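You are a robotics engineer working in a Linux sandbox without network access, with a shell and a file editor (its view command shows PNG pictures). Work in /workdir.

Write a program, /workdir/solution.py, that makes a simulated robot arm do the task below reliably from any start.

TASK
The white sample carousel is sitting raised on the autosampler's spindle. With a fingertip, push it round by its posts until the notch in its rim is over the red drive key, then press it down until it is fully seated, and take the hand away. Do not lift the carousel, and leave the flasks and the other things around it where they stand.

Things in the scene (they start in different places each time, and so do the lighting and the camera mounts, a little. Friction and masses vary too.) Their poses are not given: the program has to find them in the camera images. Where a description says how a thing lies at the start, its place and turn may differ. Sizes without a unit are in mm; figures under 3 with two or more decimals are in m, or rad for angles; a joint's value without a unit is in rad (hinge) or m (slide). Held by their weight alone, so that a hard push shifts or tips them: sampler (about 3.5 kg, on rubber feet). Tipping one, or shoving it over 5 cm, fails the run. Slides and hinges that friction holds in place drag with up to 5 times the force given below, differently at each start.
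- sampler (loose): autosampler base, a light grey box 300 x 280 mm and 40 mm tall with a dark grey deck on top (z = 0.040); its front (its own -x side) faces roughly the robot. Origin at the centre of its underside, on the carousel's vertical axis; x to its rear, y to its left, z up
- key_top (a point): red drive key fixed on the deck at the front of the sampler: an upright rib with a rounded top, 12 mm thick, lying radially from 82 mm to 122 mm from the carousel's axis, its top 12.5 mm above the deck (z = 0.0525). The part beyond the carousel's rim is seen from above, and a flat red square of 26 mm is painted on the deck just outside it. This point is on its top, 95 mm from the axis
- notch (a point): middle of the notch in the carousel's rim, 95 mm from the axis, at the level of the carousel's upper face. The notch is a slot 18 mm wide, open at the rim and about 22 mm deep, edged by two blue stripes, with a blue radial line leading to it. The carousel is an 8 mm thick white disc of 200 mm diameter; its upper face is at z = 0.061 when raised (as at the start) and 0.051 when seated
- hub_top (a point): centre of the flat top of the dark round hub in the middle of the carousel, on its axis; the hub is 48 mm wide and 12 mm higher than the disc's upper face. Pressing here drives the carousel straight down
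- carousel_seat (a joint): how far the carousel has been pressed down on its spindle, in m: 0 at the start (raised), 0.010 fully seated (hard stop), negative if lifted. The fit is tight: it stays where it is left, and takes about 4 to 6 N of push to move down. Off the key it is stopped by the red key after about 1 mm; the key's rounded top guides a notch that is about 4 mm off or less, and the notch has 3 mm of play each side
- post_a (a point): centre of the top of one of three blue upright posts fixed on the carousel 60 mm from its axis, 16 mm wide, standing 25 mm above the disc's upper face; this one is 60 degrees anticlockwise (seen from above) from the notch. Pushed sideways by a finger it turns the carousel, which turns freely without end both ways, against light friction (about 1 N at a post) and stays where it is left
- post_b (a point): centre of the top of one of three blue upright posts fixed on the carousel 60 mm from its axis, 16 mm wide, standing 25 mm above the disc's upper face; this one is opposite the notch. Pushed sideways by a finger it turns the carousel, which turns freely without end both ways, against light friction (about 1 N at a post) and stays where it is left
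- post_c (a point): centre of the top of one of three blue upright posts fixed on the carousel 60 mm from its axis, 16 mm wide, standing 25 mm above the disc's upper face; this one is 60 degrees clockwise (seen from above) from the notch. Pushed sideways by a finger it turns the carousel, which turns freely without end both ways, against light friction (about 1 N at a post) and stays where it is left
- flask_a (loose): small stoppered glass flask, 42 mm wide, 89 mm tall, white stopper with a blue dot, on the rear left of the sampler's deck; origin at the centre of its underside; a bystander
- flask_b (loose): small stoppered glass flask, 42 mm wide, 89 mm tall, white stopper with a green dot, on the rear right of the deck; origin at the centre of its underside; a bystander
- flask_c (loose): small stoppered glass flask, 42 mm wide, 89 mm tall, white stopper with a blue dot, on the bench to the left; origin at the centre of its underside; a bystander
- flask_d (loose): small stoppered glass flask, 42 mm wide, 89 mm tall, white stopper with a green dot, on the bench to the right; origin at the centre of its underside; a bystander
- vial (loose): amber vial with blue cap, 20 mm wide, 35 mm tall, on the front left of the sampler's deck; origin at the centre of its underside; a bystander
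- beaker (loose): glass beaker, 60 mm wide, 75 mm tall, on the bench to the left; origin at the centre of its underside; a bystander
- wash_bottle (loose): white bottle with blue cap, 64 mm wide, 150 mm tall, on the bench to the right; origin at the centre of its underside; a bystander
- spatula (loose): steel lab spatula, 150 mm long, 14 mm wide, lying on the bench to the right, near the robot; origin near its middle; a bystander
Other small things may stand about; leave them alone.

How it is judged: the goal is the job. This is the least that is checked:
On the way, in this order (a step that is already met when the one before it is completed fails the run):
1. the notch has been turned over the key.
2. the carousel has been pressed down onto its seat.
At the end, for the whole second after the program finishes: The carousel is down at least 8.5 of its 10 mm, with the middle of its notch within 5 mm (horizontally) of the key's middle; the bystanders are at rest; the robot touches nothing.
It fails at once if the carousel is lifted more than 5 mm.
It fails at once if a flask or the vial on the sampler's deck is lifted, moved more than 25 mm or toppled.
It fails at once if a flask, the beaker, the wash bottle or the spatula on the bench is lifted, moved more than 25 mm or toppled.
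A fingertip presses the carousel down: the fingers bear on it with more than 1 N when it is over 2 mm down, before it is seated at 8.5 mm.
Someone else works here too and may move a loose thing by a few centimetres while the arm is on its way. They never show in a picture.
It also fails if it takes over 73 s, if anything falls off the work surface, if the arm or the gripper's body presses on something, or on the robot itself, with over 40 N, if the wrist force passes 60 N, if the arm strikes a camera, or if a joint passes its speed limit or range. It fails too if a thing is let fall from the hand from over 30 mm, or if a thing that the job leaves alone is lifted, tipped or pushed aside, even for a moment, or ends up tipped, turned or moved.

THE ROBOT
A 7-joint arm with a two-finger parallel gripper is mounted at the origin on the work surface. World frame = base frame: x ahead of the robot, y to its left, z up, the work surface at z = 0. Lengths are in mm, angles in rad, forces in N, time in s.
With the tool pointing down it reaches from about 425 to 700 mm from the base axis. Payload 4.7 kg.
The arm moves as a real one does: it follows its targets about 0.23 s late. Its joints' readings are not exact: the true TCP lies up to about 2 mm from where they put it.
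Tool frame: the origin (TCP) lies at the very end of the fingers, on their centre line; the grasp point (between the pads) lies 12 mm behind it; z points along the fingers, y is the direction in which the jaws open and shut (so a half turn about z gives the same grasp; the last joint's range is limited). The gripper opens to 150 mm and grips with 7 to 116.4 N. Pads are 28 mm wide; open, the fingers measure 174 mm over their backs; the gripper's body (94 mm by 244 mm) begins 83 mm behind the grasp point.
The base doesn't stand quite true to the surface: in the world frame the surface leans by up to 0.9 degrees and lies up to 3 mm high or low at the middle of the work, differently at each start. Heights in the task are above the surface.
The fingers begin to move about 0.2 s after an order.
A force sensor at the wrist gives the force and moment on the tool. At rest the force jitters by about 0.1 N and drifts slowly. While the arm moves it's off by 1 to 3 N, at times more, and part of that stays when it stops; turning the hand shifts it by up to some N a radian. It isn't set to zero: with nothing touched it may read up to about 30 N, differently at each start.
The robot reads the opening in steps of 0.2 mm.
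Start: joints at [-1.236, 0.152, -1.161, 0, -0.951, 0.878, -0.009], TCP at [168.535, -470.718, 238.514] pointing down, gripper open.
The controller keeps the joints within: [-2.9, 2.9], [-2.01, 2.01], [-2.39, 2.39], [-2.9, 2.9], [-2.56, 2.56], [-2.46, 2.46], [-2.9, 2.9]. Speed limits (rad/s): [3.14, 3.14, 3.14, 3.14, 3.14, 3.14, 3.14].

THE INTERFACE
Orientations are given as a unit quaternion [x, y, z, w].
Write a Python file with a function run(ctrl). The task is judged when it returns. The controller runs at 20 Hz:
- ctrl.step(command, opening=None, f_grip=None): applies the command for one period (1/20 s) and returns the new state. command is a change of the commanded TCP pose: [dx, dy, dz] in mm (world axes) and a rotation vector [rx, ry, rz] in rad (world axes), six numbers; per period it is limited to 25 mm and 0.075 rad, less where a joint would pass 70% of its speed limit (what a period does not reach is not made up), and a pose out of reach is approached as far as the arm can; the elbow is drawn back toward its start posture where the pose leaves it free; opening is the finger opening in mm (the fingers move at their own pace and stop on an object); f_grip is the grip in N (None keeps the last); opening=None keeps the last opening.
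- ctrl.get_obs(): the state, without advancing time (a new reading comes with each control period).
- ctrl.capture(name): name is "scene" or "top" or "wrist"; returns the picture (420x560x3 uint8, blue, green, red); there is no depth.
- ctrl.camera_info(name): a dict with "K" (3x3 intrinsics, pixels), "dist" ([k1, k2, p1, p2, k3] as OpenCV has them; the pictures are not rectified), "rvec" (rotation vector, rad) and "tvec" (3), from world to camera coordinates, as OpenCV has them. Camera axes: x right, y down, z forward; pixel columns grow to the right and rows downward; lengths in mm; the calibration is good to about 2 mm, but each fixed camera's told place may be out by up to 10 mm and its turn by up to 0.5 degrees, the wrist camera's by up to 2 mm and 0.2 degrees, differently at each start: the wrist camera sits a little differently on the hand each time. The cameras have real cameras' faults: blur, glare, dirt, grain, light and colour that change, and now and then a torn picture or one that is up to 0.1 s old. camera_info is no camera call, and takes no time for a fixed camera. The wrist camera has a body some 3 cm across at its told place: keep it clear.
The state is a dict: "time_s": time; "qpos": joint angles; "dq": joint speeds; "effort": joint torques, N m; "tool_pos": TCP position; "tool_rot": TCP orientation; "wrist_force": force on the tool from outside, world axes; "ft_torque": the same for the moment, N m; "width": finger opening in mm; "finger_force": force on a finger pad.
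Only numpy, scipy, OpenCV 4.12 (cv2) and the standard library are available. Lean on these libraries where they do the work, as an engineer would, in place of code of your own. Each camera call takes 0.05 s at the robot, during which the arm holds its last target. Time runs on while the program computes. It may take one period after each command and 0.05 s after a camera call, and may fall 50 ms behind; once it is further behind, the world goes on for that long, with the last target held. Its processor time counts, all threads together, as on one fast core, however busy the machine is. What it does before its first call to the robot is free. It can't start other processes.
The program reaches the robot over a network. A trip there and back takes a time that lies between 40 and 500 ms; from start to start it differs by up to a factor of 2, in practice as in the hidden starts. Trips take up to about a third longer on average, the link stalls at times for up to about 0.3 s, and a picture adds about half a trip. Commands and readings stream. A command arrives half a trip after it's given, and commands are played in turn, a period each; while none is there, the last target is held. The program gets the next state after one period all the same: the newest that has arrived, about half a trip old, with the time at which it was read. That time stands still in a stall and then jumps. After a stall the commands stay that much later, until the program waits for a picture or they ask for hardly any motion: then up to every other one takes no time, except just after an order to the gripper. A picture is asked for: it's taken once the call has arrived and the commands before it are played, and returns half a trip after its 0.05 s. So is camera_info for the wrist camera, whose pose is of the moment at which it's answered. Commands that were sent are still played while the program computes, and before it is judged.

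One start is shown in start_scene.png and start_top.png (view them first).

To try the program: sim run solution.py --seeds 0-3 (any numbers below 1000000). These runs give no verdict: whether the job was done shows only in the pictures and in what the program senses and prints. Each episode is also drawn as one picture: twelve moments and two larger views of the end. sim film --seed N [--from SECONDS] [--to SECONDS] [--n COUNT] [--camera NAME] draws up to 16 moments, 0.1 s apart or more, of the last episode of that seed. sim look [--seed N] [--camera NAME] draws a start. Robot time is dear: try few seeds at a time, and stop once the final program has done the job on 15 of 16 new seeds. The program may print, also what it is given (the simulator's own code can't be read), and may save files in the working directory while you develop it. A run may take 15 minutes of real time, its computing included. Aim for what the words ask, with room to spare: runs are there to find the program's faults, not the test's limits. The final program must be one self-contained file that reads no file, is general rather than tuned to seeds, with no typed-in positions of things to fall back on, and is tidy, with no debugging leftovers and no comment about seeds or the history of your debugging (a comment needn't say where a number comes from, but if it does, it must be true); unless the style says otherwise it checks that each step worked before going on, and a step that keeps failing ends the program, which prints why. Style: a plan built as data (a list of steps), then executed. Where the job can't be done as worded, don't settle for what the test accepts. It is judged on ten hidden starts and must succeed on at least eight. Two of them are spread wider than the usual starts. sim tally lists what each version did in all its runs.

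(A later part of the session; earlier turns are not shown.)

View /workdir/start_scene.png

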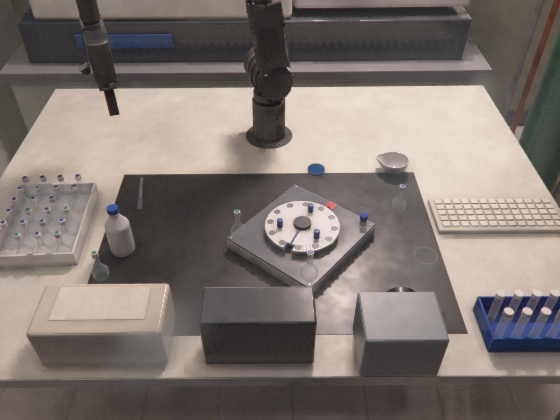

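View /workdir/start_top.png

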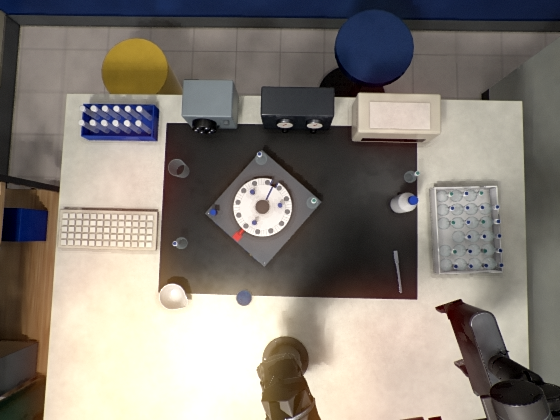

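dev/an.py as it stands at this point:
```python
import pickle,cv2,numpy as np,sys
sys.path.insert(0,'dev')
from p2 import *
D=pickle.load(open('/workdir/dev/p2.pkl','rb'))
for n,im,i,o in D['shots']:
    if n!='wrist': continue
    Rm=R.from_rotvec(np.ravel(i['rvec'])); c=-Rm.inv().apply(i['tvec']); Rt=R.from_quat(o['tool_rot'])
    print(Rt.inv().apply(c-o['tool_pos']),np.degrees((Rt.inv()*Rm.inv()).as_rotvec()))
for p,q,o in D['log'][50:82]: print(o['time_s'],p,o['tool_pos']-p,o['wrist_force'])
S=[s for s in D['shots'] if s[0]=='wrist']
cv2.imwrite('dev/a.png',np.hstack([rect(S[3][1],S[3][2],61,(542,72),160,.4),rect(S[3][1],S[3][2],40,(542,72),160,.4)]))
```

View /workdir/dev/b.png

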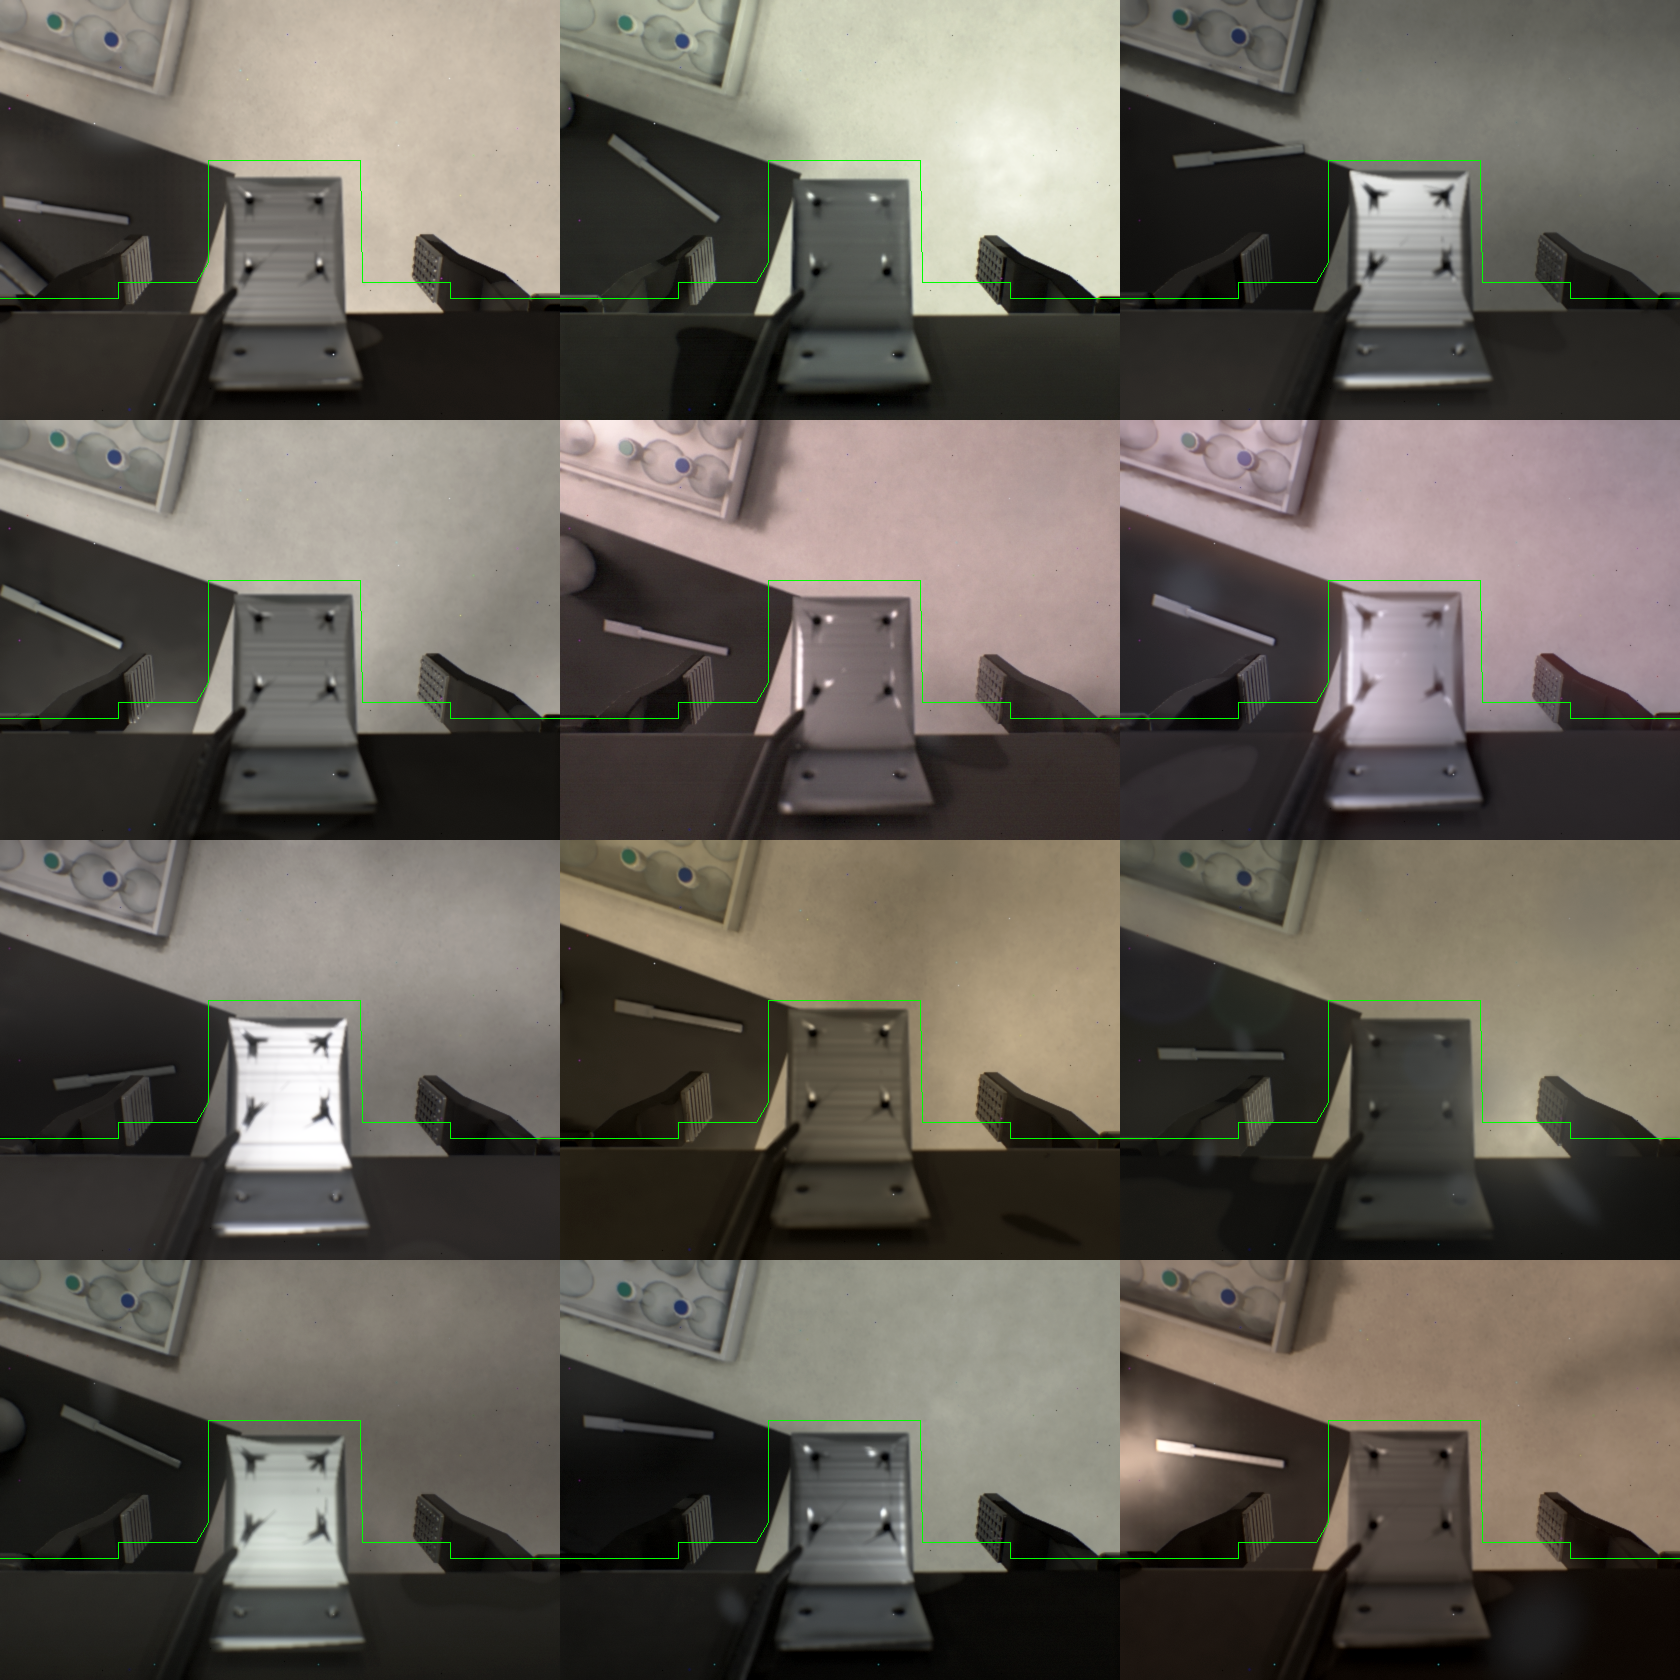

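```bash
cd /workdir; cat > solution.py <<'E'
"""Turn the autosampler's carousel until its notch is over the key, then seat it.

The shut fingers push one post along its circle with the hand at a fixed heading, chosen
so that the wrist camera sees notch and key beside its bracket when the push ends. The last
degrees are closed by looking and nudging; the hub is then pressed by feel.

The job is the list PLAN at the end of the file. Lengths in mm, angles in rad, forces in N.
"""
from collections import Counter, namedtuple

import cv2
import numpy as np
from scipy.ndimage import gaussian_filter1d, map_coordinates
from scipy.optimize import least_squares
from scipy.spatial.transform import Rotation

# The carousel. Heights other than DISC_Z are counted from the raised disc's upper face.
DISC_Z, DISC_R = 61.0, 100.0
HUB_R, HUB_H = 24.0, 12.0
POST_CIRCLE, POST_R, POST_H = 60.0, 8.0, 25.0
POST_FROM_NOTCH = np.radians(60)
NOTCH_CIRCLE = 95.0
DECK_H, RIB_AXIS_H = -21.0, -14.5
SEAT_TRAVEL = 10.0

# The robot.
PERIOD = 0.05
FINGER_HALF_THICKNESS = 12.0
WRIST_RANGE = 2.6                       # of the last joint, with a margin
REACH_CENTRE, REACH_SPAN = (500.0, 0.0), 480.0      # square searched in the top picture
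HAND_IN_PICTURE = (np.s_[284:, :], np.s_[162:, 210:366])    # body and bracket, wrist camera

# The motions. Heights are of the fingertip above the disc's upper face.
SURVEY_H, HOVER_H, PUSH_H = 200.0, 48.0, 11.0
CONTACT_GAP = np.arcsin((FINGER_HALF_THICKNESS + POST_R) / POST_CIRCLE)
ENTRY_GAP = np.radians(42)              # the finger comes down this far behind the post
STOP_SHORT = np.radians(5)              # left to the nudges by the long push
BACK_OFF = np.radians(10)
NUDGE_TOLERANCE = 0.8                   # notch from key, where nudging stops
PRESS_TOLERANCE = 2.0                   # notch from key, where pressing is allowed
MOVED = 8.0                             # a shift of the sampler that calls for a new approach
TOUCH_FORCE, BUMP_FORCE, JAM_FORCE, BLOCKED_FORCE = 2.0, 9.0, 18.0, 39.0

TRIES = 4
LAST_START = 64.0                       # s; no step is begun later


class StepFailed(Exception):
    """A step found that it had not worked."""


def require(condition, reason):
    if not condition:
        raise StepFailed(reason)


def wrap(angle):
    return (angle + np.pi) % (2 * np.pi) - np.pi


def heading(vector):
    return np.arctan2(vector[1], vector[0])


def at(centre, radius, angle, height):
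    """The point at a radius and angle from the centre, and a height above it."""
    return centre + np.array([radius * np.cos(angle), radius * np.sin(angle), height])


# ---------------------------------------------------------------- seeing

class Sighting(namedtuple("Sighting", "centre key notch notch_seen")):
    """Centre of the disc's upper face, and the directions of key and notch from it.

    Without notch_seen, the notch's direction is inferred from the posts alone.
    """

    @property
    def turn(self):
        """Shortest turn that brings the notch over the key, anticlockwise positive."""
        return wrap(self.key - self.notch)

    @property
    def miss(self):
        return abs(self.turn) * NOTCH_CIRCLE


class View:
    """A calibrated picture whose brightness, redness and blueness are read at world points."""

    def __init__(self, picture, info, hidden=()):
        self.K, self.dist, self.rvec, self.tvec = (
            np.asarray(info[name], float) for name in ("K", "dist", "rvec", "tvec"))
        self.eye = -Rotation.from_rotvec(self.rvec.ravel()).inv().apply(self.tvec.ravel())
        colour = cv2.GaussianBlur(picture.astype(np.float32), (0, 0), 0.7)
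        for region in hidden:
            colour[region] = np.nan
        b, g, r = cv2.split(colour)
        self.bright = (b + g + r) / 3
        self.red = (r - (g + b) / 2) / (self.bright + 30)
        self.blue = (b - (g + r) / 2) / (self.bright + 30)

    def read(self, channel, points):
        """The channel at world points (..., 3); NaN where they are out of sight."""
        pixels = cv2.projectPoints(points.reshape(-1, 3), self.rvec, self.tvec,
                                   self.K, self.dist)[0].reshape(-1, 2)
        values = map_coordinates(channel, pixels.T[::-1], order=1, cval=np.nan)
        return values.reshape(points.shape[:-1])

    def pixel_size(self, point):
        return np.linalg.norm(point - self.eye) / self.K[0, 0]


def find_disc(view, around, span):
    """Rough centre of the white ring, within a level square about a point."""
    cell = 4.0
    axis = np.arange(-span, span + 1, cell)
    grid = around + np.stack(np.meshgrid(axis, axis, [0.0]), -1)[:, :, 0]
    plan = view.read(view.bright, grid)
    require(np.isfinite(plan).any(), "the camera does not face the carousel")
    plan[np.isnan(plan)] = np.nanmean(plan)
    half = int(1.2 * DISC_R / cell)
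    radius = cell * np.hypot(*np.mgrid[-half:half + 1, -half:half + 1])
    ring = ((radius > HUB_R) & (radius < DISC_R)).astype(np.float32)
    _, match, _, (column, row) = cv2.minMaxLoc(
        cv2.matchTemplate(plan, ring, cv2.TM_CCOEFF_NORMED))
    require(match > 0.35, "no white disc in the picture")
    return grid[row + half, column + half]


def fit_rim(view, centre):
    """Centre and radius of the rim as it appears on the level plane through a rough centre."""
    angles = np.radians(np.arange(0, 360, 3))
    rays = np.column_stack([np.cos(angles), np.sin(angles), np.zeros_like(angles)])
    radius, tolerance = DISC_R, max(0.8, 0.7 * view.pixel_size(centre))
    for search in (12.0, 6.0):
        radii = radius + np.arange(-search, search, 0.25)
        profiles = view.read(view.bright, centre + radii[None, :, None] * rays[:, None])
        seen = np.isfinite(profiles).all(axis=1)
        require(seen.sum() >= 30, "too little of the rim is in view")
        slopes = gaussian_filter1d(profiles[seen], 3, axis=1, order=1, mode="nearest")
        edge = (radii[slopes.argmin(axis=1), None] * rays[seen])[:, :2]
        fit = least_squares(lambda p: np.linalg.norm(edge - p[:2], axis=1) - p[2],
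                            [0, 0, radius], loss="cauchy", f_scale=tolerance / 2)
        centre, radius = centre + [*fit.x[:2], 0], fit.x[2]
    require(np.mean(np.abs(fit.fun) < tolerance) > 0.7, "the rim does not fit a circle")
    return centre, radius


def bar_edges(start, end, half_width, height, gap, side=0.0):
    """Pairs of points, just in and just out, along both edges of a radial bar."""
    return np.array([[(x, side + s * max(half_width - gap, 0), height),
                      (x, side + s * (half_width + gap), height)]
                     for x in np.linspace(start, end, 8) for s in (-1, 1)])


def key_edges(gap, seat):
    """The red square and the rib, for a key that lies along x."""
    return np.concatenate([bar_edges(127, 145, 13, DECK_H + seat, gap),
                           bar_edges(111, 119, 6, RIB_AXIS_H + seat, gap)])


def notch_edges(gap):
    """The blue line and the two stripes, for a notch that lies along x."""
    return np.concatenate([bar_edges(31, 52, 2.8, 0, gap), bar_edges(54, 74, 2.8, 0, gap),
                           bar_edges(81, 97, 1.8, 0, gap, side=10.8),
                           bar_edges(81, 97, 1.8, 0, gap, side=-10.8)])


def post_edges(gap):
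    """The tops of the three posts, for a notch that lies along x."""
    post = bar_edges(POST_CIRCLE - 3, POST_CIRCLE + 3, POST_R, POST_H, gap)
    return turned(post, [POST_FROM_NOTCH, np.pi, -POST_FROM_NOTCH]).reshape(-1, 2, 3)


def turned(points, angles):
    matrices = Rotation.from_rotvec(np.outer(angles, [0, 0, 1])).as_matrix()
    return np.einsum("aij,...j->a...i", matrices, points)


def contrast(view, channel, centre, edges, angles):
    """Mean contrast over the edges at each turn (none where hidden), and the share in view."""
    values = view.read(channel, centre + turned(edges, angles))
    steps = values[..., 0] - values[..., 1]
    return np.nan_to_num(steps).mean(axis=1), np.isfinite(steps).mean(axis=1)


def refine(view, channel, centre, edges, angle):
    """The nearby turn that fits the edges best, or None if they do not show there."""
    angles = angle + np.radians(np.arange(-4, 4.01, 0.1))
    scores, shares = contrast(view, channel, centre, edges, angles)
    scores = scores / np.maximum(shares, 0.4)
    best = scores.argmax()
    if shares[best] < 0.4 or scores[best] < 0.025 or not 3 < best < len(angles) - 4:
        return None
    return np.average(angles, weights=np.maximum(scores - 0.75 * scores[best], 0))


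def sight(view, around, span, notch=None, seat=0.0, gauge_height=True):
    """Measure the carousel near a point. A rough notch direction settles which post is which."""
    centre, radius = fit_rim(view, find_disc(view, around, span))
    require(abs(radius - DISC_R) < 8, "the disc has the wrong size")
    if gauge_height:
        centre = view.eye + (centre - view.eye) * DISC_R / radius
    fine = max(1.2, 1.2 * view.pixel_size(centre))
    rough = max(3.0, fine)
    circle = np.radians(np.arange(0, 360, 1.5))

    scores, _ = contrast(view, view.red, centre, key_edges(rough, seat), circle)
    key = refine(view, view.red, centre, key_edges(fine, seat), circle[scores.argmax()])
    require(key is not None, "the red key does not show")

    angles = circle if notch is None else circle[np.abs(wrap(circle - notch)) < np.radians(50)]
    marks = np.concatenate([notch_edges(rough), post_edges(rough)])[::3]
    scores, _ = contrast(view, view.blue, centre, marks, angles)
    guess = angles[scores.argmax()]
    by_line = refine(view, view.blue, centre, notch_edges(fine), guess)
    if by_line is not None:
        return Sighting(centre, key, by_line, True)
    require(notch is not None, "the notch's blue marks do not show")
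    by_posts = refine(view, view.blue, centre, post_edges(fine), guess)
    require(by_posts is not None, "neither the notch nor the posts show")
    return Sighting(centre, key, by_posts, False)


# ---------------------------------------------------------------- moving

def pointing_down(yaw):
    return Rotation.from_euler("xz", [np.pi, yaw])


class Arm:
    """Keeps account of the commanded pose: fingers shut and pointing down, tool x along yaw."""

    def __init__(self, ctrl):
        self.ctrl = ctrl
        self.target = self.position
        tool_x = Rotation.from_quat(self.state["tool_rot"]).apply([1, 0, 0])
        self.yaw = heading(tool_x) % (2 * np.pi)

    @property
    def state(self):
        return self.ctrl.get_obs()

    @property
    def position(self):
        return np.array(self.state["tool_pos"], float)

    @property
    def force(self):
        return np.array(self.state["wrist_force"], float)

    def command(self, target, spin=(0.0, 0.0, 0.0)):
        self.ctrl.step(np.concatenate([target - self.target, spin]), opening=0.0, f_grip=20.0)
        self.target = target

    def hold(self, seconds):
        """Stand still, and return the mean wrist force over the last part of that time."""
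        forces = []
        for _ in range(round(seconds / PERIOD)):
            self.command(self.target)
            forces.append(self.force)
        return np.mean(forces[-5:], axis=0)

    def take_stock(self):
        """At rest in free air: adopt the measured pose as the commanded one, and level it."""
        self.target = self.position
        tilt = pointing_down(self.yaw) * Rotation.from_quat(self.state["tool_rot"]).inv()
        self.command(self.target, tilt.as_rotvec())

    def follow(self, path, seconds, turn=0.0, force_limit=np.inf):
        """Run smoothly through path(0..1), turning the hand on the way."""
        zero, done = self.force, 0.0
        count = int(np.ceil(seconds / PERIOD))
        for share in (1 - np.cos(np.pi * np.arange(1, count + 1) / count)) / 2:
            self.command(path(share), (0.0, 0.0, turn * (share - done)))
            self.yaw += turn * (share - done)
            done = share
            require(np.linalg.norm(self.force - zero) < force_limit, "the finger met resistance")

    def move(self, goal, yaw=None):
        """Go to a point in free air, swinging round the base rather than cutting past it."""
        start, end = ([np.hypot(*p[:2]), heading(p), p[2]] for p in (self.target, goal))
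        start, change = np.array(start), np.subtract(end, start)
        turn = 0.0 if yaw is None else yaw - self.yaw
        seconds = 0.3 + max(np.linalg.norm(goal - self.target) / 220, abs(turn) / 0.85)
        self.follow(lambda s: at(np.zeros(3), *(start + s * change)), seconds, turn)

    def rise(self, z):
        if self.target[2] < z:
            self.move(np.array([*self.target[:2], z]))

    def lower(self, z):
        """Go straight down, never so far ahead of the readings that a bump could be hard."""
        zero, give_up = self.force, self.state["time_s"] + 8
        while self.target[2] > z + 0.01 or np.linalg.norm(self.position - self.target) > 3:
            lead = np.linalg.norm(self.position - self.target)
            self.command(self.target - [0, 0, np.clip(9 - lead, 0, min(2, self.target[2] - z))])
            require(self.force[2] - zero[2] < BUMP_FORCE, "the finger came down on something")
            require(self.state["time_s"] < give_up, "the arm does not get down there")

    def sweep(self, centre, angle):
        """Move on a level arc about a centre."""
        offset = self.target - centre
        radius, start = np.hypot(*offset[:2]), heading(offset)
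        self.follow(lambda s: at(centre, radius, start + s * angle, offset[2]),
                    0.35 + abs(angle) * radius / 42, force_limit=JAM_FORCE)


# ---------------------------------------------------------------- the steps

class Job:
    """The steps of the job, and what they know of the carousel."""

    def __init__(self, ctrl):
        self.ctrl = ctrl
        self.arm = Arm(ctrl)
        self.seen = None        # the latest Sighting
        self.raised_z = None    # height of the raised disc's upper face
        self.sense = None       # +1 to turn the carousel anticlockwise, -1 clockwise

    def look(self, notch=None, seat=0.0, need_notch=False):
        """Let the arm settle and measure with the wrist camera, retaking a bad picture."""
        self.arm.hold(0.55)
        for retakes_left in (2, 1, 0):
            picture = self.ctrl.capture("wrist")
            view = View(picture, self.ctrl.camera_info("wrist"), HAND_IN_PICTURE)
            try:
                seen = sight(view, self.seen.centre, 190.0, notch, seat)
                require(seen.notch_seen or not need_notch, "the notch does not show")
                return seen
            except StepFailed:
                if not retakes_left:
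                    raise

    def choose_sense(self):
        """Go the short way round; near a half turn, keep to the way already chosen."""
        if self.sense is None or abs(self.seen.turn) < np.radians(165):
            if self.sense is None or self.seen.miss > PRESS_TOLERANCE:
                self.sense = 1 if self.seen.turn >= 0 else -1

    def go_to_station(self, height, radius=POST_CIRCLE):
        """Stand above the spot where the push will end, the camera over the carousel."""
        centre = self.seen.centre
        angle = self.seen.key - self.sense * (POST_FROM_NOTCH + CONTACT_GAP)
        neutral = np.pi + heading(centre)
        yaw = neutral + np.clip(wrap(angle - neutral), -WRIST_RANGE, WRIST_RANGE)
        self.arm.move(at(centre, radius, yaw, height), yaw)

    def get_clear(self):
        """From among the posts, go straight up."""
        if self.seen is not None:
            self.arm.rise(self.seen.centre[2] + HOVER_H)

    def find_sampler(self):
        view = View(self.ctrl.capture("top"), self.ctrl.camera_info("top"))
        self.seen = sight(view, np.array([*REACH_CENTRE, DISC_Z]), REACH_SPAN, gauge_height=False)
        self.choose_sense()

    def survey(self):
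        self.go_to_station(SURVEY_H, radius=90.0)
        self.seen = self.look()
        self.arm.take_stock()
        self.choose_sense()

    def inspect(self):
        before, sense = self.seen, self.sense
        self.go_to_station(HOVER_H)
        self.seen = self.look(before.notch)
        self.arm.take_stock()
        self.choose_sense()
        require(np.linalg.norm(self.seen.centre - before.centre) < MOVED, "the sampler has moved")
        require(self.sense == sense, "the carousel has to go the other way round")
        if self.raised_z is None:
            self.raised_z = self.seen.centre[2]

    def enter(self):
        entry = self.seen.notch - self.sense * (POST_FROM_NOTCH + ENTRY_GAP)
        self.arm.move(at(self.seen.centre, POST_CIRCLE, entry, HOVER_H))
        self.arm.lower(self.seen.centre[2] + PUSH_H)

    def push_round(self):
        before = self.seen
        to_go = (self.sense * before.turn + np.pi / 4) % (2 * np.pi) - np.pi / 4
        self.arm.sweep(before.centre, self.sense * (ENTRY_GAP - CONTACT_GAP + to_go - STOP_SHORT))
        self.seen = self.look(before.key, need_notch=True)
        require(np.linalg.norm(self.seen.centre - before.centre) < MOVED, "the sampler has moved")
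        require(abs(self.seen.turn) < 4 * STOP_SHORT, "the carousel did not follow the finger")

    def nudge(self):
        for _ in range(5):
            if self.sense * self.seen.turn * NOTCH_CIRCLE < NUDGE_TOLERANCE:
                break
            self.arm.sweep(self.seen.centre, self.seen.turn)
            self.seen = self.look(self.seen.key, need_notch=True)
        self.arm.sweep(self.seen.centre, -self.sense * BACK_OFF)
        require(self.seen.miss < PRESS_TOLERANCE, f"the notch is {self.seen.miss:.1f} mm off")

    def check_aligned(self):
        self.get_clear()
        self.go_to_station(HOVER_H)
        self.seen = self.look(self.seen.notch, need_notch=True)
        self.arm.take_stock()
        require(self.seen.miss < PRESS_TOLERANCE, f"the notch is {self.seen.miss:.1f} mm off")

    def press(self):
        """Press the hub, more slowly as the force grows, until the hard stop is felt."""
        arm, centre = self.arm, self.seen.centre
        arm.move(centre + [0, 0, HOVER_H])
        arm.lower(centre[2] + HUB_H + 7)
        zero = arm.hold(0.5)[2]
        top, sliding, give_up = None, [], arm.state["time_s"] + 15
        already = max(0.0, self.raised_z - centre[2])
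        while True:
            force, z = arm.force[2] - zero, arm.position[2]
            if top is None and force > TOUCH_FORCE and z < centre[2] + HUB_H + 5:
                top = z
            depth = 0.0 if top is None else top - z
            if 1.0 < depth < 7.0:
                sliding.append(force)
            if sliding and depth > SEAT_TRAVEL - 0.7 and force > np.median(sliding) + 8:
                break
            if force > BLOCKED_FORCE:
                require(depth + already > SEAT_TRAVEL - 1, f"it is blocked {depth:.1f} mm down")
                break
            require(z > self.raised_z + HUB_H - SEAT_TRAVEL - 7, "no hard stop was felt")
            require(arm.state["time_s"] < give_up, "pressing takes too long")
            speed = np.clip((BLOCKED_FORCE + 5 - force) / 7, 0.0, 5.0)
            arm.command(arm.target - [0, 0, speed * PERIOD])
        print(f"  the hub went down {depth:.1f} mm and stopped at {force:.0f} N")
        self.get_clear()

    def check_seated(self):
        self.seen = self.seen._replace(centre=np.array([*self.seen.centre[:2], self.raised_z]))
        self.go_to_station(HOVER_H)
        self.seen = self.look(self.seen.notch, seat=SEAT_TRAVEL, need_notch=True)
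        drop = self.raised_z - self.seen.centre[2]
        print(f"  the disc is seen {drop:.1f} mm lower, the notch {self.seen.miss:.1f} mm off")
        require(drop > SEAT_TRAVEL - 2, "the disc is not down")
        require(self.seen.miss < 4, "the notch is not at the key")

    def withdraw(self):
        self.arm.rise(self.raised_z + SURVEY_H)
        self.arm.hold(0.6)
        require(self.arm.position[2] > self.raised_z + HOVER_H, "the hand has not come away")


# ---------------------------------------------------------------- the plan

Step = namedtuple("Step", "action on_failure")

PLAN = [
    Step(Job.find_sampler, on_failure=Job.find_sampler),
    Step(Job.survey, on_failure=Job.survey),
    Step(Job.inspect, on_failure=Job.inspect),
    Step(Job.enter, on_failure=Job.survey),
    Step(Job.push_round, on_failure=Job.survey),
    Step(Job.nudge, on_failure=Job.inspect),
    Step(Job.check_aligned, on_failure=Job.inspect),
    Step(Job.press, on_failure=Job.check_aligned),
    Step(Job.check_seated, on_failure=Job.press),
    Step(Job.withdraw, on_failure=Job.withdraw),
]


def run(ctrl):
    job, failures, index = Job(ctrl), Counter(), 0
    actions = [step.action for step in PLAN]
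    while index < len(PLAN):
        step, now = PLAN[index], job.arm.state["time_s"]
        name = step.action.__name__
        if now > LAST_START:
            job.get_clear()
            print(f"Stopped before {name}: out of time.")
            return
        print(f"{now:5.1f} s  {name}")
        try:
            step.action(job)
            index += 1
        except StepFailed as reason:
            print(f"  {name} failed: {reason}")
            job.get_clear()
            failures[name] += 1
            if failures[name] == TRIES:
                print(f"Stopped: {name} failed {TRIES} times, last because {reason}.")
                return
            index = actions.index(step.on_failure)
    print("Done: the carousel is seated with its notch over the key.")
E
cat > dev/t1.py <<'E'
import sys,pickle,time; sys.path.insert(0,'/workdir')
from solution import *
np.set_printoptions(precision=2,suppress=True)
D=pickle.load(open('dev/p2.pkl','rb'))
t=time.process_time(); s=sight(View(*D['top']),np.array([*REACH_CENTRE,61]),REACH_SPAN,gauge_height=False); print(s.centre,np.degrees(s[1:3]),time.process_time()-t)
for n,im,i,o in D['shots']:
    if n!='wrist': continue
    t=time.process_time()
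    try:
        r=sight(View(im,i,HAND_IN_PICTURE),s.centre+[20,-30,0],190,s.notch); print(r.centre,np.degrees([r.key,r.notch,r.turn]),r.notch_seen,time.process_time()-t)
    except StepFailed as e: print(e)
E
python3 dev/t1.py
```

```text
[541.57  73.27  61.  ] [212.76 269.81] 1.5979221040000002
the red key does not show
[549.07  60.19  61.96] [212.64 269.22 -56.58] True 0.040193163999999726
[548.65  59.87  61.11] [212.55 269.4  -56.85] True 0.037444193999999875
[548.75  59.99  60.88] [212.55 269.62 -57.07] True 0.03178213899999971
[546.18  60.29  60.67] [212.69 269.55 -56.86] True 0.031398307999999986
[545.93  58.15  60.73] [212.63 268.79 -56.16] False 0.03537678200000016
[547.07  57.55  60.79] [212.64 269.57 -56.93] True 0.03472058199999939
the red key does not show
```

```bash
cd /workdir; python3 -m cProfile -s tottime dev/t1.py | grep -A8 tottime
cat > dev/wrap.txt <<'E'

# ---- development wrapper
import pickle,time as _t
_run,_sight=run,sight
def sight(view,*a,**k):
    try: r=_sight(view,*a,**k)
    except StepFailed as e:
        print('     sight fail',e); raise
    print('     c',np.round(r.centre,1),'key %.2f notch %.2f turn %.2f'%tuple(np.degrees([r.key,r.notch,r.turn])),r.notch_seen); return r
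class W:
    def __init__(s,c): s.c=c; s.shots=[]; s.log=[]
    def get_obs(s): return s.c.get_obs()
    def step(s,d,**k):
        o=s.c.step(d,**k); s.log.append((np.array(d),o)); return o
    def capture(s,n): s.im=s.c.capture(n); return s.im
    def camera_info(s,n):
        i=s.c.camera_info(n); s.shots.append((n,s.im,i,s.c.get_obs())); return i
def run(ctrl):
    w=W(ctrl)
    try: _run(w)
    finally:
        c=w.shots[0][2]['tvec']
        name='/workdir/dev/logs/%d.pkl'%abs(int(c[0]*1000)); print(name)
        pickle.dump((w.shots,w.log),open(name,'wb'))
E
mkdir -p dev/logs; cat solution.py dev/wrap.txt > dev/w.py; sim run dev/w.py --seeds 1-2
```

```text
   ncalls  tottime  percall  cumtime  percall filename:lineno(function)
       60    0.406    0.007    0.406    0.007 {projectPoints}
    91/88    0.079    0.001    0.082    0.001 {built-in method _imp.create_dynamic}
      505    0.057    0.000    0.057    0.000 {built-in method marshal.loads}
        9    0.050    0.006    0.050    0.006 {split}
        9    0.037    0.004    0.037    0.004 {GaussianBlur}
     1001    0.028    0.000    0.028    0.000 {method 'read' of '_io.BufferedReader' objects}
        9    0.027    0.003    0.027    0.003 {matchTemplate}
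        9    0.026    0.003    0.131    0.015 solution.py:91(__init__)
seed 1: ran (11.95 s, 0.35 s of it while the program computed)
  peaks (forces smoothed over 0.04 s; joint_speed as a share of its limit): {'wrist_N': 4.64, 'joint_speed': 0.24}
  printed:
      0.0 s  find_sampler
         c [541.6  73.3  61. ] key 212.76 notch 269.81 turn -57.06 True
      0.2 s  survey
         sight fail the notch's blue marks do not show
         sight fail the notch's blue marks do not show
         sight fail the notch's blue marks do not show
      survey failed: the notch's blue marks do not show
      5.7 s  survey
         sight fail the notch's blue marks do not show
         sight fail the notch's blue marks do not show
         sight fail the notch's blue marks do not show
      survey failed: the notch's blue marks do not show
      7.3 s  survey
         sight fail the notch's blue marks do not show
         sight fail the notch's blue marks do not show
         sight fail the notch's blue marks do not show
      survey failed: the notch's blue marks do not show
      8.9 s  survey
         sight fail the notch's blue marks do not show
         sight fail the notch's blue marks do not show
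         sight fail the notch's blue marks do not show
      survey failed: the notch's blue marks do not show
    Stopped: survey failed 4 times, last because the notch's blue marks do not show.
    /workdir/dev/logs/27818.pkl
seed 2: ran (21.57 s, 0.18 s of it while the program computed)
  peaks (forces smoothed over 0.04 s; joint_speed as a share of its limit): {'wrist_N': 21.0, 'joint_speed': 0.28}
  printed:
      0.0 s  find_sampler
         c [559.4 -90.   61. ] key 157.14 notch 340.22 turn 176.92 True
      0.3 s  survey
         c [547.5 -89.8  60.1] key 156.55 notch 340.52 turn 176.03 True
      4.4 s  inspect
         c [547.7 -89.9  58.5] key 156.59 notch 340.67 turn 175.91 True
      6.3 s  enter
      9.1 s  push_round
      push_round failed: the finger met resistance
     12.2 s  survey
         sight fail the notch's blue marks do not show
         sight fail the notch's blue marks do not show
         sight fail the notch's blue marks do not show
      survey failed: the notch's blue marks do not show
     14.9 s  survey
         sight fail the notch's blue marks do not show
         sight fail the notch's blue marks do not show
         sight fail the notch's blue marks do not show
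      survey failed: the notch's blue marks do not show
     16.6 s  survey
         sight fail the notch's blue marks do not show
         sight fail the notch's blue marks do not show
         sight fail the notch's blue marks do not show
      survey failed: the notch's blue marks do not show
     18.4 s  survey
         sight fail the notch's blue marks do not show
         sight fail the notch's blue marks do not show
         sight fail the notch's blue marks do not show
      survey failed: the notch's blue marks do not show
    Stopped: survey failed 4 times, last because the notch's blue marks do not show.
    /workdir/dev/logs/9075.pkl
seed 1 drawn, picture: /workdir/pics/film_4_1.png
seed 2 drawn, picture: /workdir/pics/film_4_2.png
2 run
```

```bash
cd /workdir; python3 - <<'E'
import pickle,cv2,numpy as np
np.set_printoptions(precision=1,suppress=True,linewidth=200)
a,_=pickle.load(open('dev/logs/27818.pkl','rb')); b,l=pickle.load(open('dev/logs/9075.pkl','rb'))
cv2.imwrite('dev/a.png',np.vstack([np.hstack([a[1][1],b[1][1]]),np.hstack([b[2][1],b[3][1]])]))
for d,o in l:
    if 8<o['time_s']<13: print(round(o['time_s'],2),d[:3],o['tool_pos'],o['wrist_force'],o['ft_torque']*10,round(o['width'],1))
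E
sim film --seed 2 --from 9 --to 12.5 --n 8
```

View /workdir/dev/a.png

```text
8.01 [ 0.   0.  -1.3] [ 515.5 -139.5   98.4] [ -0.4  -5.7 -17.1] [ 1.5  2.4 -0.9] 0.4
8.06 [ 0.   0.  -0.7] [ 516.  -140.1   97.8] [ -0.3  -5.9 -17. ] [ 1.3  2.3 -0.8] 0.4
8.1 [ 0.   0.  -0.7] [ 516.2 -140.4   97.3] [ -0.3  -6.  -16.4] [ 1.3  2.6 -0.9] 0.4
8.15 [ 0.   0.  -0.6] [ 516.5 -140.7   96.1] [  0.1  -6.1 -16.9] [ 1.3  2.2 -0.9] 0.4
8.21 [ 0.   0.  -1.2] [ 516.2 -141.    94.1] [ -0.6  -6.  -17.7] [ 1.3  2.6 -0.8] 0.4
8.25 [ 0.  0. -2.] [ 516.  -141.1   92.9] [ -0.5  -5.7 -17.6] [ 1.3  2.6 -0.8] 0.4
8.3 [ 0.   0.  -1.3] [ 516.  -141.2   91.5] [ -0.5  -5.7 -17.4] [ 1.4  2.5 -0.8] 0.4
8.36 [ 0.   0.  -1.3] [ 516.  -141.3   90.2] [ -0.6  -5.9 -17.5] [ 1.3  2.4 -0.9] 0.4
8.41 [ 0.   0.  -1.4] [ 516.1 -141.4   89. ] [ -0.   -5.9 -17.1] [ 1.4  2.5 -0.8] 0.4
8.46 [ 0.   0.  -1.1] [ 516.1 -141.4   87.7] [  0.2  -6.  -17.5] [ 1.3  2.4 -0.8] 0.4
8.5 [ 0.   0.  -1.3] [ 516.1 -141.4   86.6] [ -0.1  -6.2 -17.6] [ 1.4  2.5 -0.7] 0.4
8.56 [ 0.   0.  -1.1] [ 516.  -141.4   84.9] [ -0.2  -6.  -17.6] [ 1.4  2.4 -0.9] 0.4
8.6 [ 0.   0.  -1.6] [ 516.  -141.4   83.8] [ -0.1  -6.  -17.7] [ 1.4  2.4 -0.9] 0.4
8.66 [ 0.   0.  -1.1] [ 516.  -141.4   82.3] [ -0.1  -5.9 -17.6] [ 1.3  2.4 -0.9] 0.4
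8.71 [ 0.   0.  -1.5] [ 516.1 -141.4   81. ] [ -0.2  -6.  -17.8] [ 1.4  2.5 -0.8] 0.4
8.75 [ 0.   0.  -1.3] [ 516.1 -141.4   79.9] [ -0.2  -5.9 -17.7] [ 1.5  2.4 -0.9] 0.4
8.81 [ 0.   0.  -1.1] [ 516.1 -141.4   78.4] [ -0.1  -6.3 -17.3] [ 1.4  2.4 -0.9] 0.4
8.86 [ 0.   0.  -1.4] [ 516.1 -141.4   77. ] [ -0.4  -6.  -17.3] [ 1.4  2.4 -0.8] 0.4
8.88 [0. 0. 0.] [ 516.1 -141.4   76.4] [ -0.4  -6.  -17.4] [ 1.3  2.4 -0.9] 0.4
8.95 [0. 0. 0.] [ 516.1 -141.4   74.6] [ -0.4  -5.9 -17.7] [ 1.3  2.4 -0.8] 0.4
9.0 [0. 0. 0.] [ 516.  -141.4   73.3] [ -0.6  -5.8 -17.4] [ 1.4  2.4 -0.8] 0.4
9.06 [0. 0. 0.] [ 516.1 -141.4   71.8] [ -0.3  -6.1 -17.3] [ 1.4  2.4 -0.8] 0.4
9.1 [ 0. -0.  0.] [ 516.  -141.4   70.9] [ -0.4  -5.9 -17.7] [ 1.4  2.5 -0.8] 0.4
9.16 [ 0.1 -0.1  0. ] [ 515.9 -141.4   70. ] [ -0.2  -6.1 -17.9] [ 1.4  2.4 -0.8] 0.4
9.2 [ 0.2 -0.1  0. ] [ 516.  -141.4   69.6] [ -0.3  -5.8 -17.7] [ 1.3  2.4 -0.9] 0.4
9.26 [ 0.3 -0.2  0. ] [ 516.1 -141.4   69.2] [ -0.2  -5.8 -17.6] [ 1.4  2.4 -0.9] 0.4
9.31 [ 0.4 -0.2  0. ] [ 516.1 -141.5   69. ] [ -0.2  -5.9 -17.5] [ 1.4  2.5 -0.8] 0.4
9.36 [ 0.4 -0.3  0. ] [ 516.1 -141.4   68.9] [ -0.2  -6.  -17.4] [ 1.5  2.4 -0.8] 0.4
9.41 [ 0.5 -0.3  0. ] [ 516.2 -141.5   68.8] [ -0.4  -5.9 -17.3] [ 1.3  2.4 -0.8] 0.4
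9.46 [ 0.6 -0.3  0. ] [ 516.3 -141.5   68.6] [ -0.2  -5.8 -17. ] [ 1.4  2.4 -0.9] 0.4
9.5 [ 0.7 -0.4  0. ] [ 516.3 -141.5   68.3] [ -0.3  -6.  -17.5] [ 1.3  2.4 -0.9] 0.4
9.55 [ 0.8 -0.4  0. ] [ 516.3 -141.2   67.9] [ -0.4  -6.  -17.4] [ 1.2  2.4 -0.9] 0.4
9.61 [ 0.9 -0.4  0. ] [ 516.3 -141.    67.3] [ -0.3  -5.8 -17.3] [ 1.5  2.3 -0.9] 0.4
9.62 [ 0.9 -0.4  0. ] [ 516.3 -141.1   67.2] [ -0.4  -6.  -17.5] [ 1.4  2.4 -0.9] 0.4
9.62 [ 1.  -0.5  0. ] [ 516.3 -141.1   67.2] [ -0.4  -6.  -17.5] [ 1.4  2.4 -0.9] 0.4
9.75 [ 1.1 -0.5  0. ] [ 516.  -141.5   65.2] [ -0.5  -6.  -17.7] [ 1.4  2.6 -0.9] 0.4
9.8 [ 1.2 -0.5  0. ] [ 516.2 -141.8   64.9] [ -0.6  -5.9 -18.1] [ 1.5  2.8 -0.8] 0.4
9.86 [ 1.3 -0.5  0. ] [ 517.3 -142.3   65.5] [ -0.4  -5.9 -17.8] [ 1.4  2.6 -0.8] 0.4
9.91 [ 1.4 -0.5  0. ] [ 518.6 -142.8   66.3] [ -0.3  -6.2 -17.4] [ 1.3  2.3 -0.9] 0.4
9.95 [ 1.5 -0.5  0. ] [ 519.6 -143.2   66.8] [ -0.4  -5.9 -17.6] [ 1.3  2.3 -0.9] 0.4
10.0 [ 1.6 -0.5  0. ] [ 520.6 -143.6   67.2] [ -0.7  -5.8 -17.2] [ 1.4  2.4 -0.8] 0.4
10.06 [ 1.6 -0.4  0. ] [ 521.9 -144.2   67.6] [ -0.4  -5.9 -17.1] [ 1.4  2.4 -0.9] 0.4
10.09 [ 1.7 -0.4  0. ] [ 522.7 -144.5   67.7] [ -0.3  -6.  -17.3] [ 1.4  2.5 -0.7] 0.4
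10.16 [ 1.8 -0.4  0. ] [ 524.3 -145.1   68. ] [ -0.5  -5.7 -17.5] [ 1.4  2.5 -1. ] 0.4
10.2 [ 1.9 -0.3  0. ] [ 525.4 -145.5   68.1] [ -0.7  -6.1 -17.4] [ 1.4  2.5 -0.8] 0.4
10.26 [ 2.  -0.3  0. ] [ 527.  -146.1   68.2] [ -0.5  -6.2 -17.4] [ 1.4  2.5 -0.8] 0.4
10.31 [ 2.1 -0.2  0. ] [ 528.4 -146.6   68.3] [ -0.3  -6.  -17.7] [ 1.4  2.5 -0.8] 0.4
10.36 [ 2.1 -0.1  0. ] [ 529.9 -147.    68.3] [ -0.3  -6.2 -17.5] [ 1.4  2.4 -0.9] 0.4
10.41 [ 2.2 -0.1  0. ] [ 531.5 -147.5   68.4] [ -0.6  -5.8 -17.4] [ 1.4  2.4 -0.8] 0.4
10.46 [2.3 0.  0. ] [ 533.2 -147.9   68.4] [ -0.5  -5.9 -17.4] [ 1.4  2.5 -0.9] 0.4
10.51 [2.3 0.1 0. ] [ 534.9 -148.4   68.4] [ -0.5  -5.8 -17.4] [ 1.3  2.5 -0.8] 0.4
10.55 [2.4 0.2 0. ] [ 536.3 -148.8   68.4] [ -0.4  -5.6 -17.7] [ 1.4  2.4 -0.9] 0.4
10.59 [2.4 0.3 0. ] [ 537.9 -149.3   68.4] [ -0.5  -5.9 -17.5] [ 1.4  2.5 -0.9] 0.4
10.66 [2.5 0.4 0. ] [ 540.3 -150.    68.5] [  0.3  -5.6 -18.3] [ 2.2  3.5 -0.7] 0.4
10.7 [2.5 0.5 0. ] [ 540.3 -149.9   68.4] [ -0.4  -5.3 -17.6] [ 1.4  2.8 -0.9] 0.4
10.75 [2.5 0.6 0. ] [ 540.7 -150.    68.3] [ -2.4  -4.8 -16.9] [ 4.   6.6 -0.8] 0.4
10.81 [2.5 0.8 0. ] [ 543.5 -150.    68.2] [ -2.4  -3.9 -16.3] [ 5.6  6.  -0.8] 0.4
10.84 [2.5 0.9 0. ] [ 545.5 -149.9   68.2] [ -2.   -3.5 -17. ] [ 7.3  5.7 -1. ] 0.4
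10.91 [2.5 1.  0. ] [ 549.1 -149.5   68.2] [ -2.3  -4.1 -16.9] [ 6.7  6.5 -0.5] 0.4
10.96 [2.5 1.1 0. ] [ 551.7 -149.2   68.1] [ -2.4  -3.3 -16.8] [ 8.   7.  -0.4] 0.4
11.01 [2.5 1.3 0. ] [ 554.  -148.5   68. ] [ -3.   -2.7 -16.5] [ 9.3  8.1 -0.3] 0.4
11.06 [2.5 1.4 0. ] [ 556.5 -147.7   68. ] [ -3.6  -1.7 -16.4] [11.3  9.3 -0.2] 0.4
11.1 [2.4 1.5 0. ] [ 558.4 -147.    67.9] [ -4.6  -0.8 -16.2] [12.8 10.6  0. ] 0.4
11.15 [2.4 1.7 0. ] [ 560.7 -146.    67.9] [ -4.7  -0.1 -16.1] [14.5 11.8  0.1] 0.4
11.21 [2.3 1.8 0. ] [ 563.1 -144.7   67.8] [ -5.3  -0.1 -14.9] [15.7 13.5  0.2] 0.4
11.25 [2.2 1.9 0. ] [ 564.8 -143.8   67.8] [ -6.4   0.5 -14.8] [16.4 14.7  0.2] 0.4
11.31 [2.2 2.1 0. ] [ 567.2 -142.4   67.8] [ -7.    0.7 -13.7] [17.5 16.7  0.4] 0.4
11.35 [2.1 2.2 0. ] [ 568.8 -141.2   67.8] [ -7.8   1.  -13.6] [18.1 18.2  0.5] 0.4
11.41 [2.  2.3 0. ] [ 571.  -139.5   67.7] [ -8.4   1.2 -12.3] [18.7 20.3  0.6] 0.4
11.44 [1.9 2.4 0. ] [ 572.2 -138.5   67.7] [ -9.    1.3 -12.1] [18.9 21.7  0.6] 0.4
11.5 [1.7 2.5 0. ] [ 574.3 -136.6   67.7] [-10.4   1.4 -11.5] [19.2 24.   0.7] 0.4
11.56 [1.6 2.6 0. ] [ 576.3 -134.5   67.7] [-11.1   1.5 -10.4] [19.3 26.6  0.9] 0.4
11.6 [1.5 2.7 0. ] [ 577.7 -132.9   67.6] [-12.2   1.4  -9.9] [19.2 28.5  0.9] 0.4
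11.66 [1.3 2.7 0. ] [ 579.5 -130.6   67.6] [-13.3   1.4  -9. ] [18.8 31.1  1.1] 0.4
11.71 [1.2 2.8 0. ] [ 581.  -128.6   67.6] [-14.2   1.1  -8.3] [18.3 33.4  1.1] 0.4
11.76 [0.  0.  0.9] [ 582.3 -126.4   67.5] [-14.8   1.   -8.1] [17.4 35.6  1.3] 0.4
11.81 [0.  0.  2.6] [ 583.5 -124.2   67.3] [-15.7  -0.2  -8. ] [16.2 37.5  1.3] 0.4
11.86 [0.  0.  4.1] [ 584.6 -121.9   67.1] [-16.6  -0.8  -8.3] [15.  39.4  1.4] 0.4
11.9 [0.  0.  5.2] [ 585.4 -119.9   66.9] [-17.6  -1.1  -8.1] [13.8 41.   1.2] 0.4
11.96 [0.  0.  5.7] [ 587.6 -117.4   66.5] [-14.6  -3.  -12.2] [ 8.9 36.7  1.3] 0.4
12.01 [0.  0.  5.7] [ 588.7 -115.4   66.2] [-16.   -3.1 -12.7] [ 8.3 37.6  1.2] 0.4
12.05 [0.  0.  5.2] [ 588.9 -113.9   66.3] [-16.   -3.4 -15.1] [ 7.7 40.2  1.5] 0.4
12.1 [0.  0.  4.1] [ 588.6 -112.6   66.5] [-17.   -3.4 -18.5] [ 6.9 41.5  1.3] 0.4
12.16 [0.  0.  2.6] [ 588.6 -111.6   67.4] [-16.4  -3.6 -25.8] [ 5.1 39.1  1.1] 0.4
12.21 [0.  0.  0.9] [ 590.  -111.3   68.9] [-10.9  -5.  -31.4] [ 2.8 30.2  0.6] 0.4
12.25 [-0.1  0.5  0.7] [ 591.8 -111.4   71.5] [-10.   -5.1 -29.4] [ 2.5 26.4  0.5] 0.4
12.3 [-0.3  1.5  1.9] [ 593.8 -111.4   75.8] [-10.3  -4.9 -27.1] [ 2.7 27.5  0.4] 0.4
12.35 [-0.5  2.5  3.2] [ 595.  -111.4   79.2] [ -8.7  -4.9 -26.7] [ 2.8 24.   0.5] 0.4
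12.4 [-0.8  3.4  4.4] [ 597.4 -111.6   83. ] [ -6.   -3.9 -20.2] [ 2.9  7.8 -0.9] 0.4
12.46 [-1.   4.2  5.5] [ 607.7 -113.6   90.6] [  4.6  -7.6 -14.9] [ 0.3 -2.3 -0.8] 0.4
12.51 [-1.2  5.   6.6] [ 609.6 -113.8   96.2] [  1.   -7.2 -15.5] [ 0.8  1.5 -0.8] 0.4
12.56 [-1.4  5.6  7.5] [ 607.8 -113.    99.3] [ -0.2  -6.3 -16.9] [ 1.1  2.4 -0.9] 0.4
12.6 [-1.6  6.2  8.3] [ 606.2 -112.   101.1] [ -0.7  -6.6 -18.3] [ 1.1  2.6 -0.9] 0.4
12.66 [-1.8  6.6  8.9] [ 604.5 -110.1  104.4] [ -0.3  -6.5 -18. ] [ 1.2  2.7 -0.8] 0.4
12.7 [-2.   7.   9.4] [ 603.6 -108.5  107.5] [ -0.1  -6.9 -17.7] [ 1.1  2.5 -0.8] 0.4
12.76 [-2.2  7.2  9.8] [ 602.5 -105.7  112.9] [  0.1  -6.5 -17.7] [ 1.   2.4 -0.9] 0.4
12.8 [-2.3  7.2  9.9] [ 601.5 -103.2  117.4] [  0.1  -5.7 -17.9] [ 1.1  2.2 -0.8] 0.4
12.84 [-2.4  7.2  9.9] [ 600.5 -100.4  122.4] [  0.3  -5.3 -18. ] [ 1.   2.3 -0.9] 0.4
12.9 [-2.4  7.   9.8] [598.9 -95.7 130.3] [ -0.6  -5.9 -18.3] [ 1.1  2.3 -0.9] 0.4
12.96 [-2.4  6.7  9.4] [597.1 -90.4 139.1] [  0.3  -6.8 -18. ] [ 1.   2.4 -0.8] 0.4
picture: /workdir/pics/part_0_2.png
```

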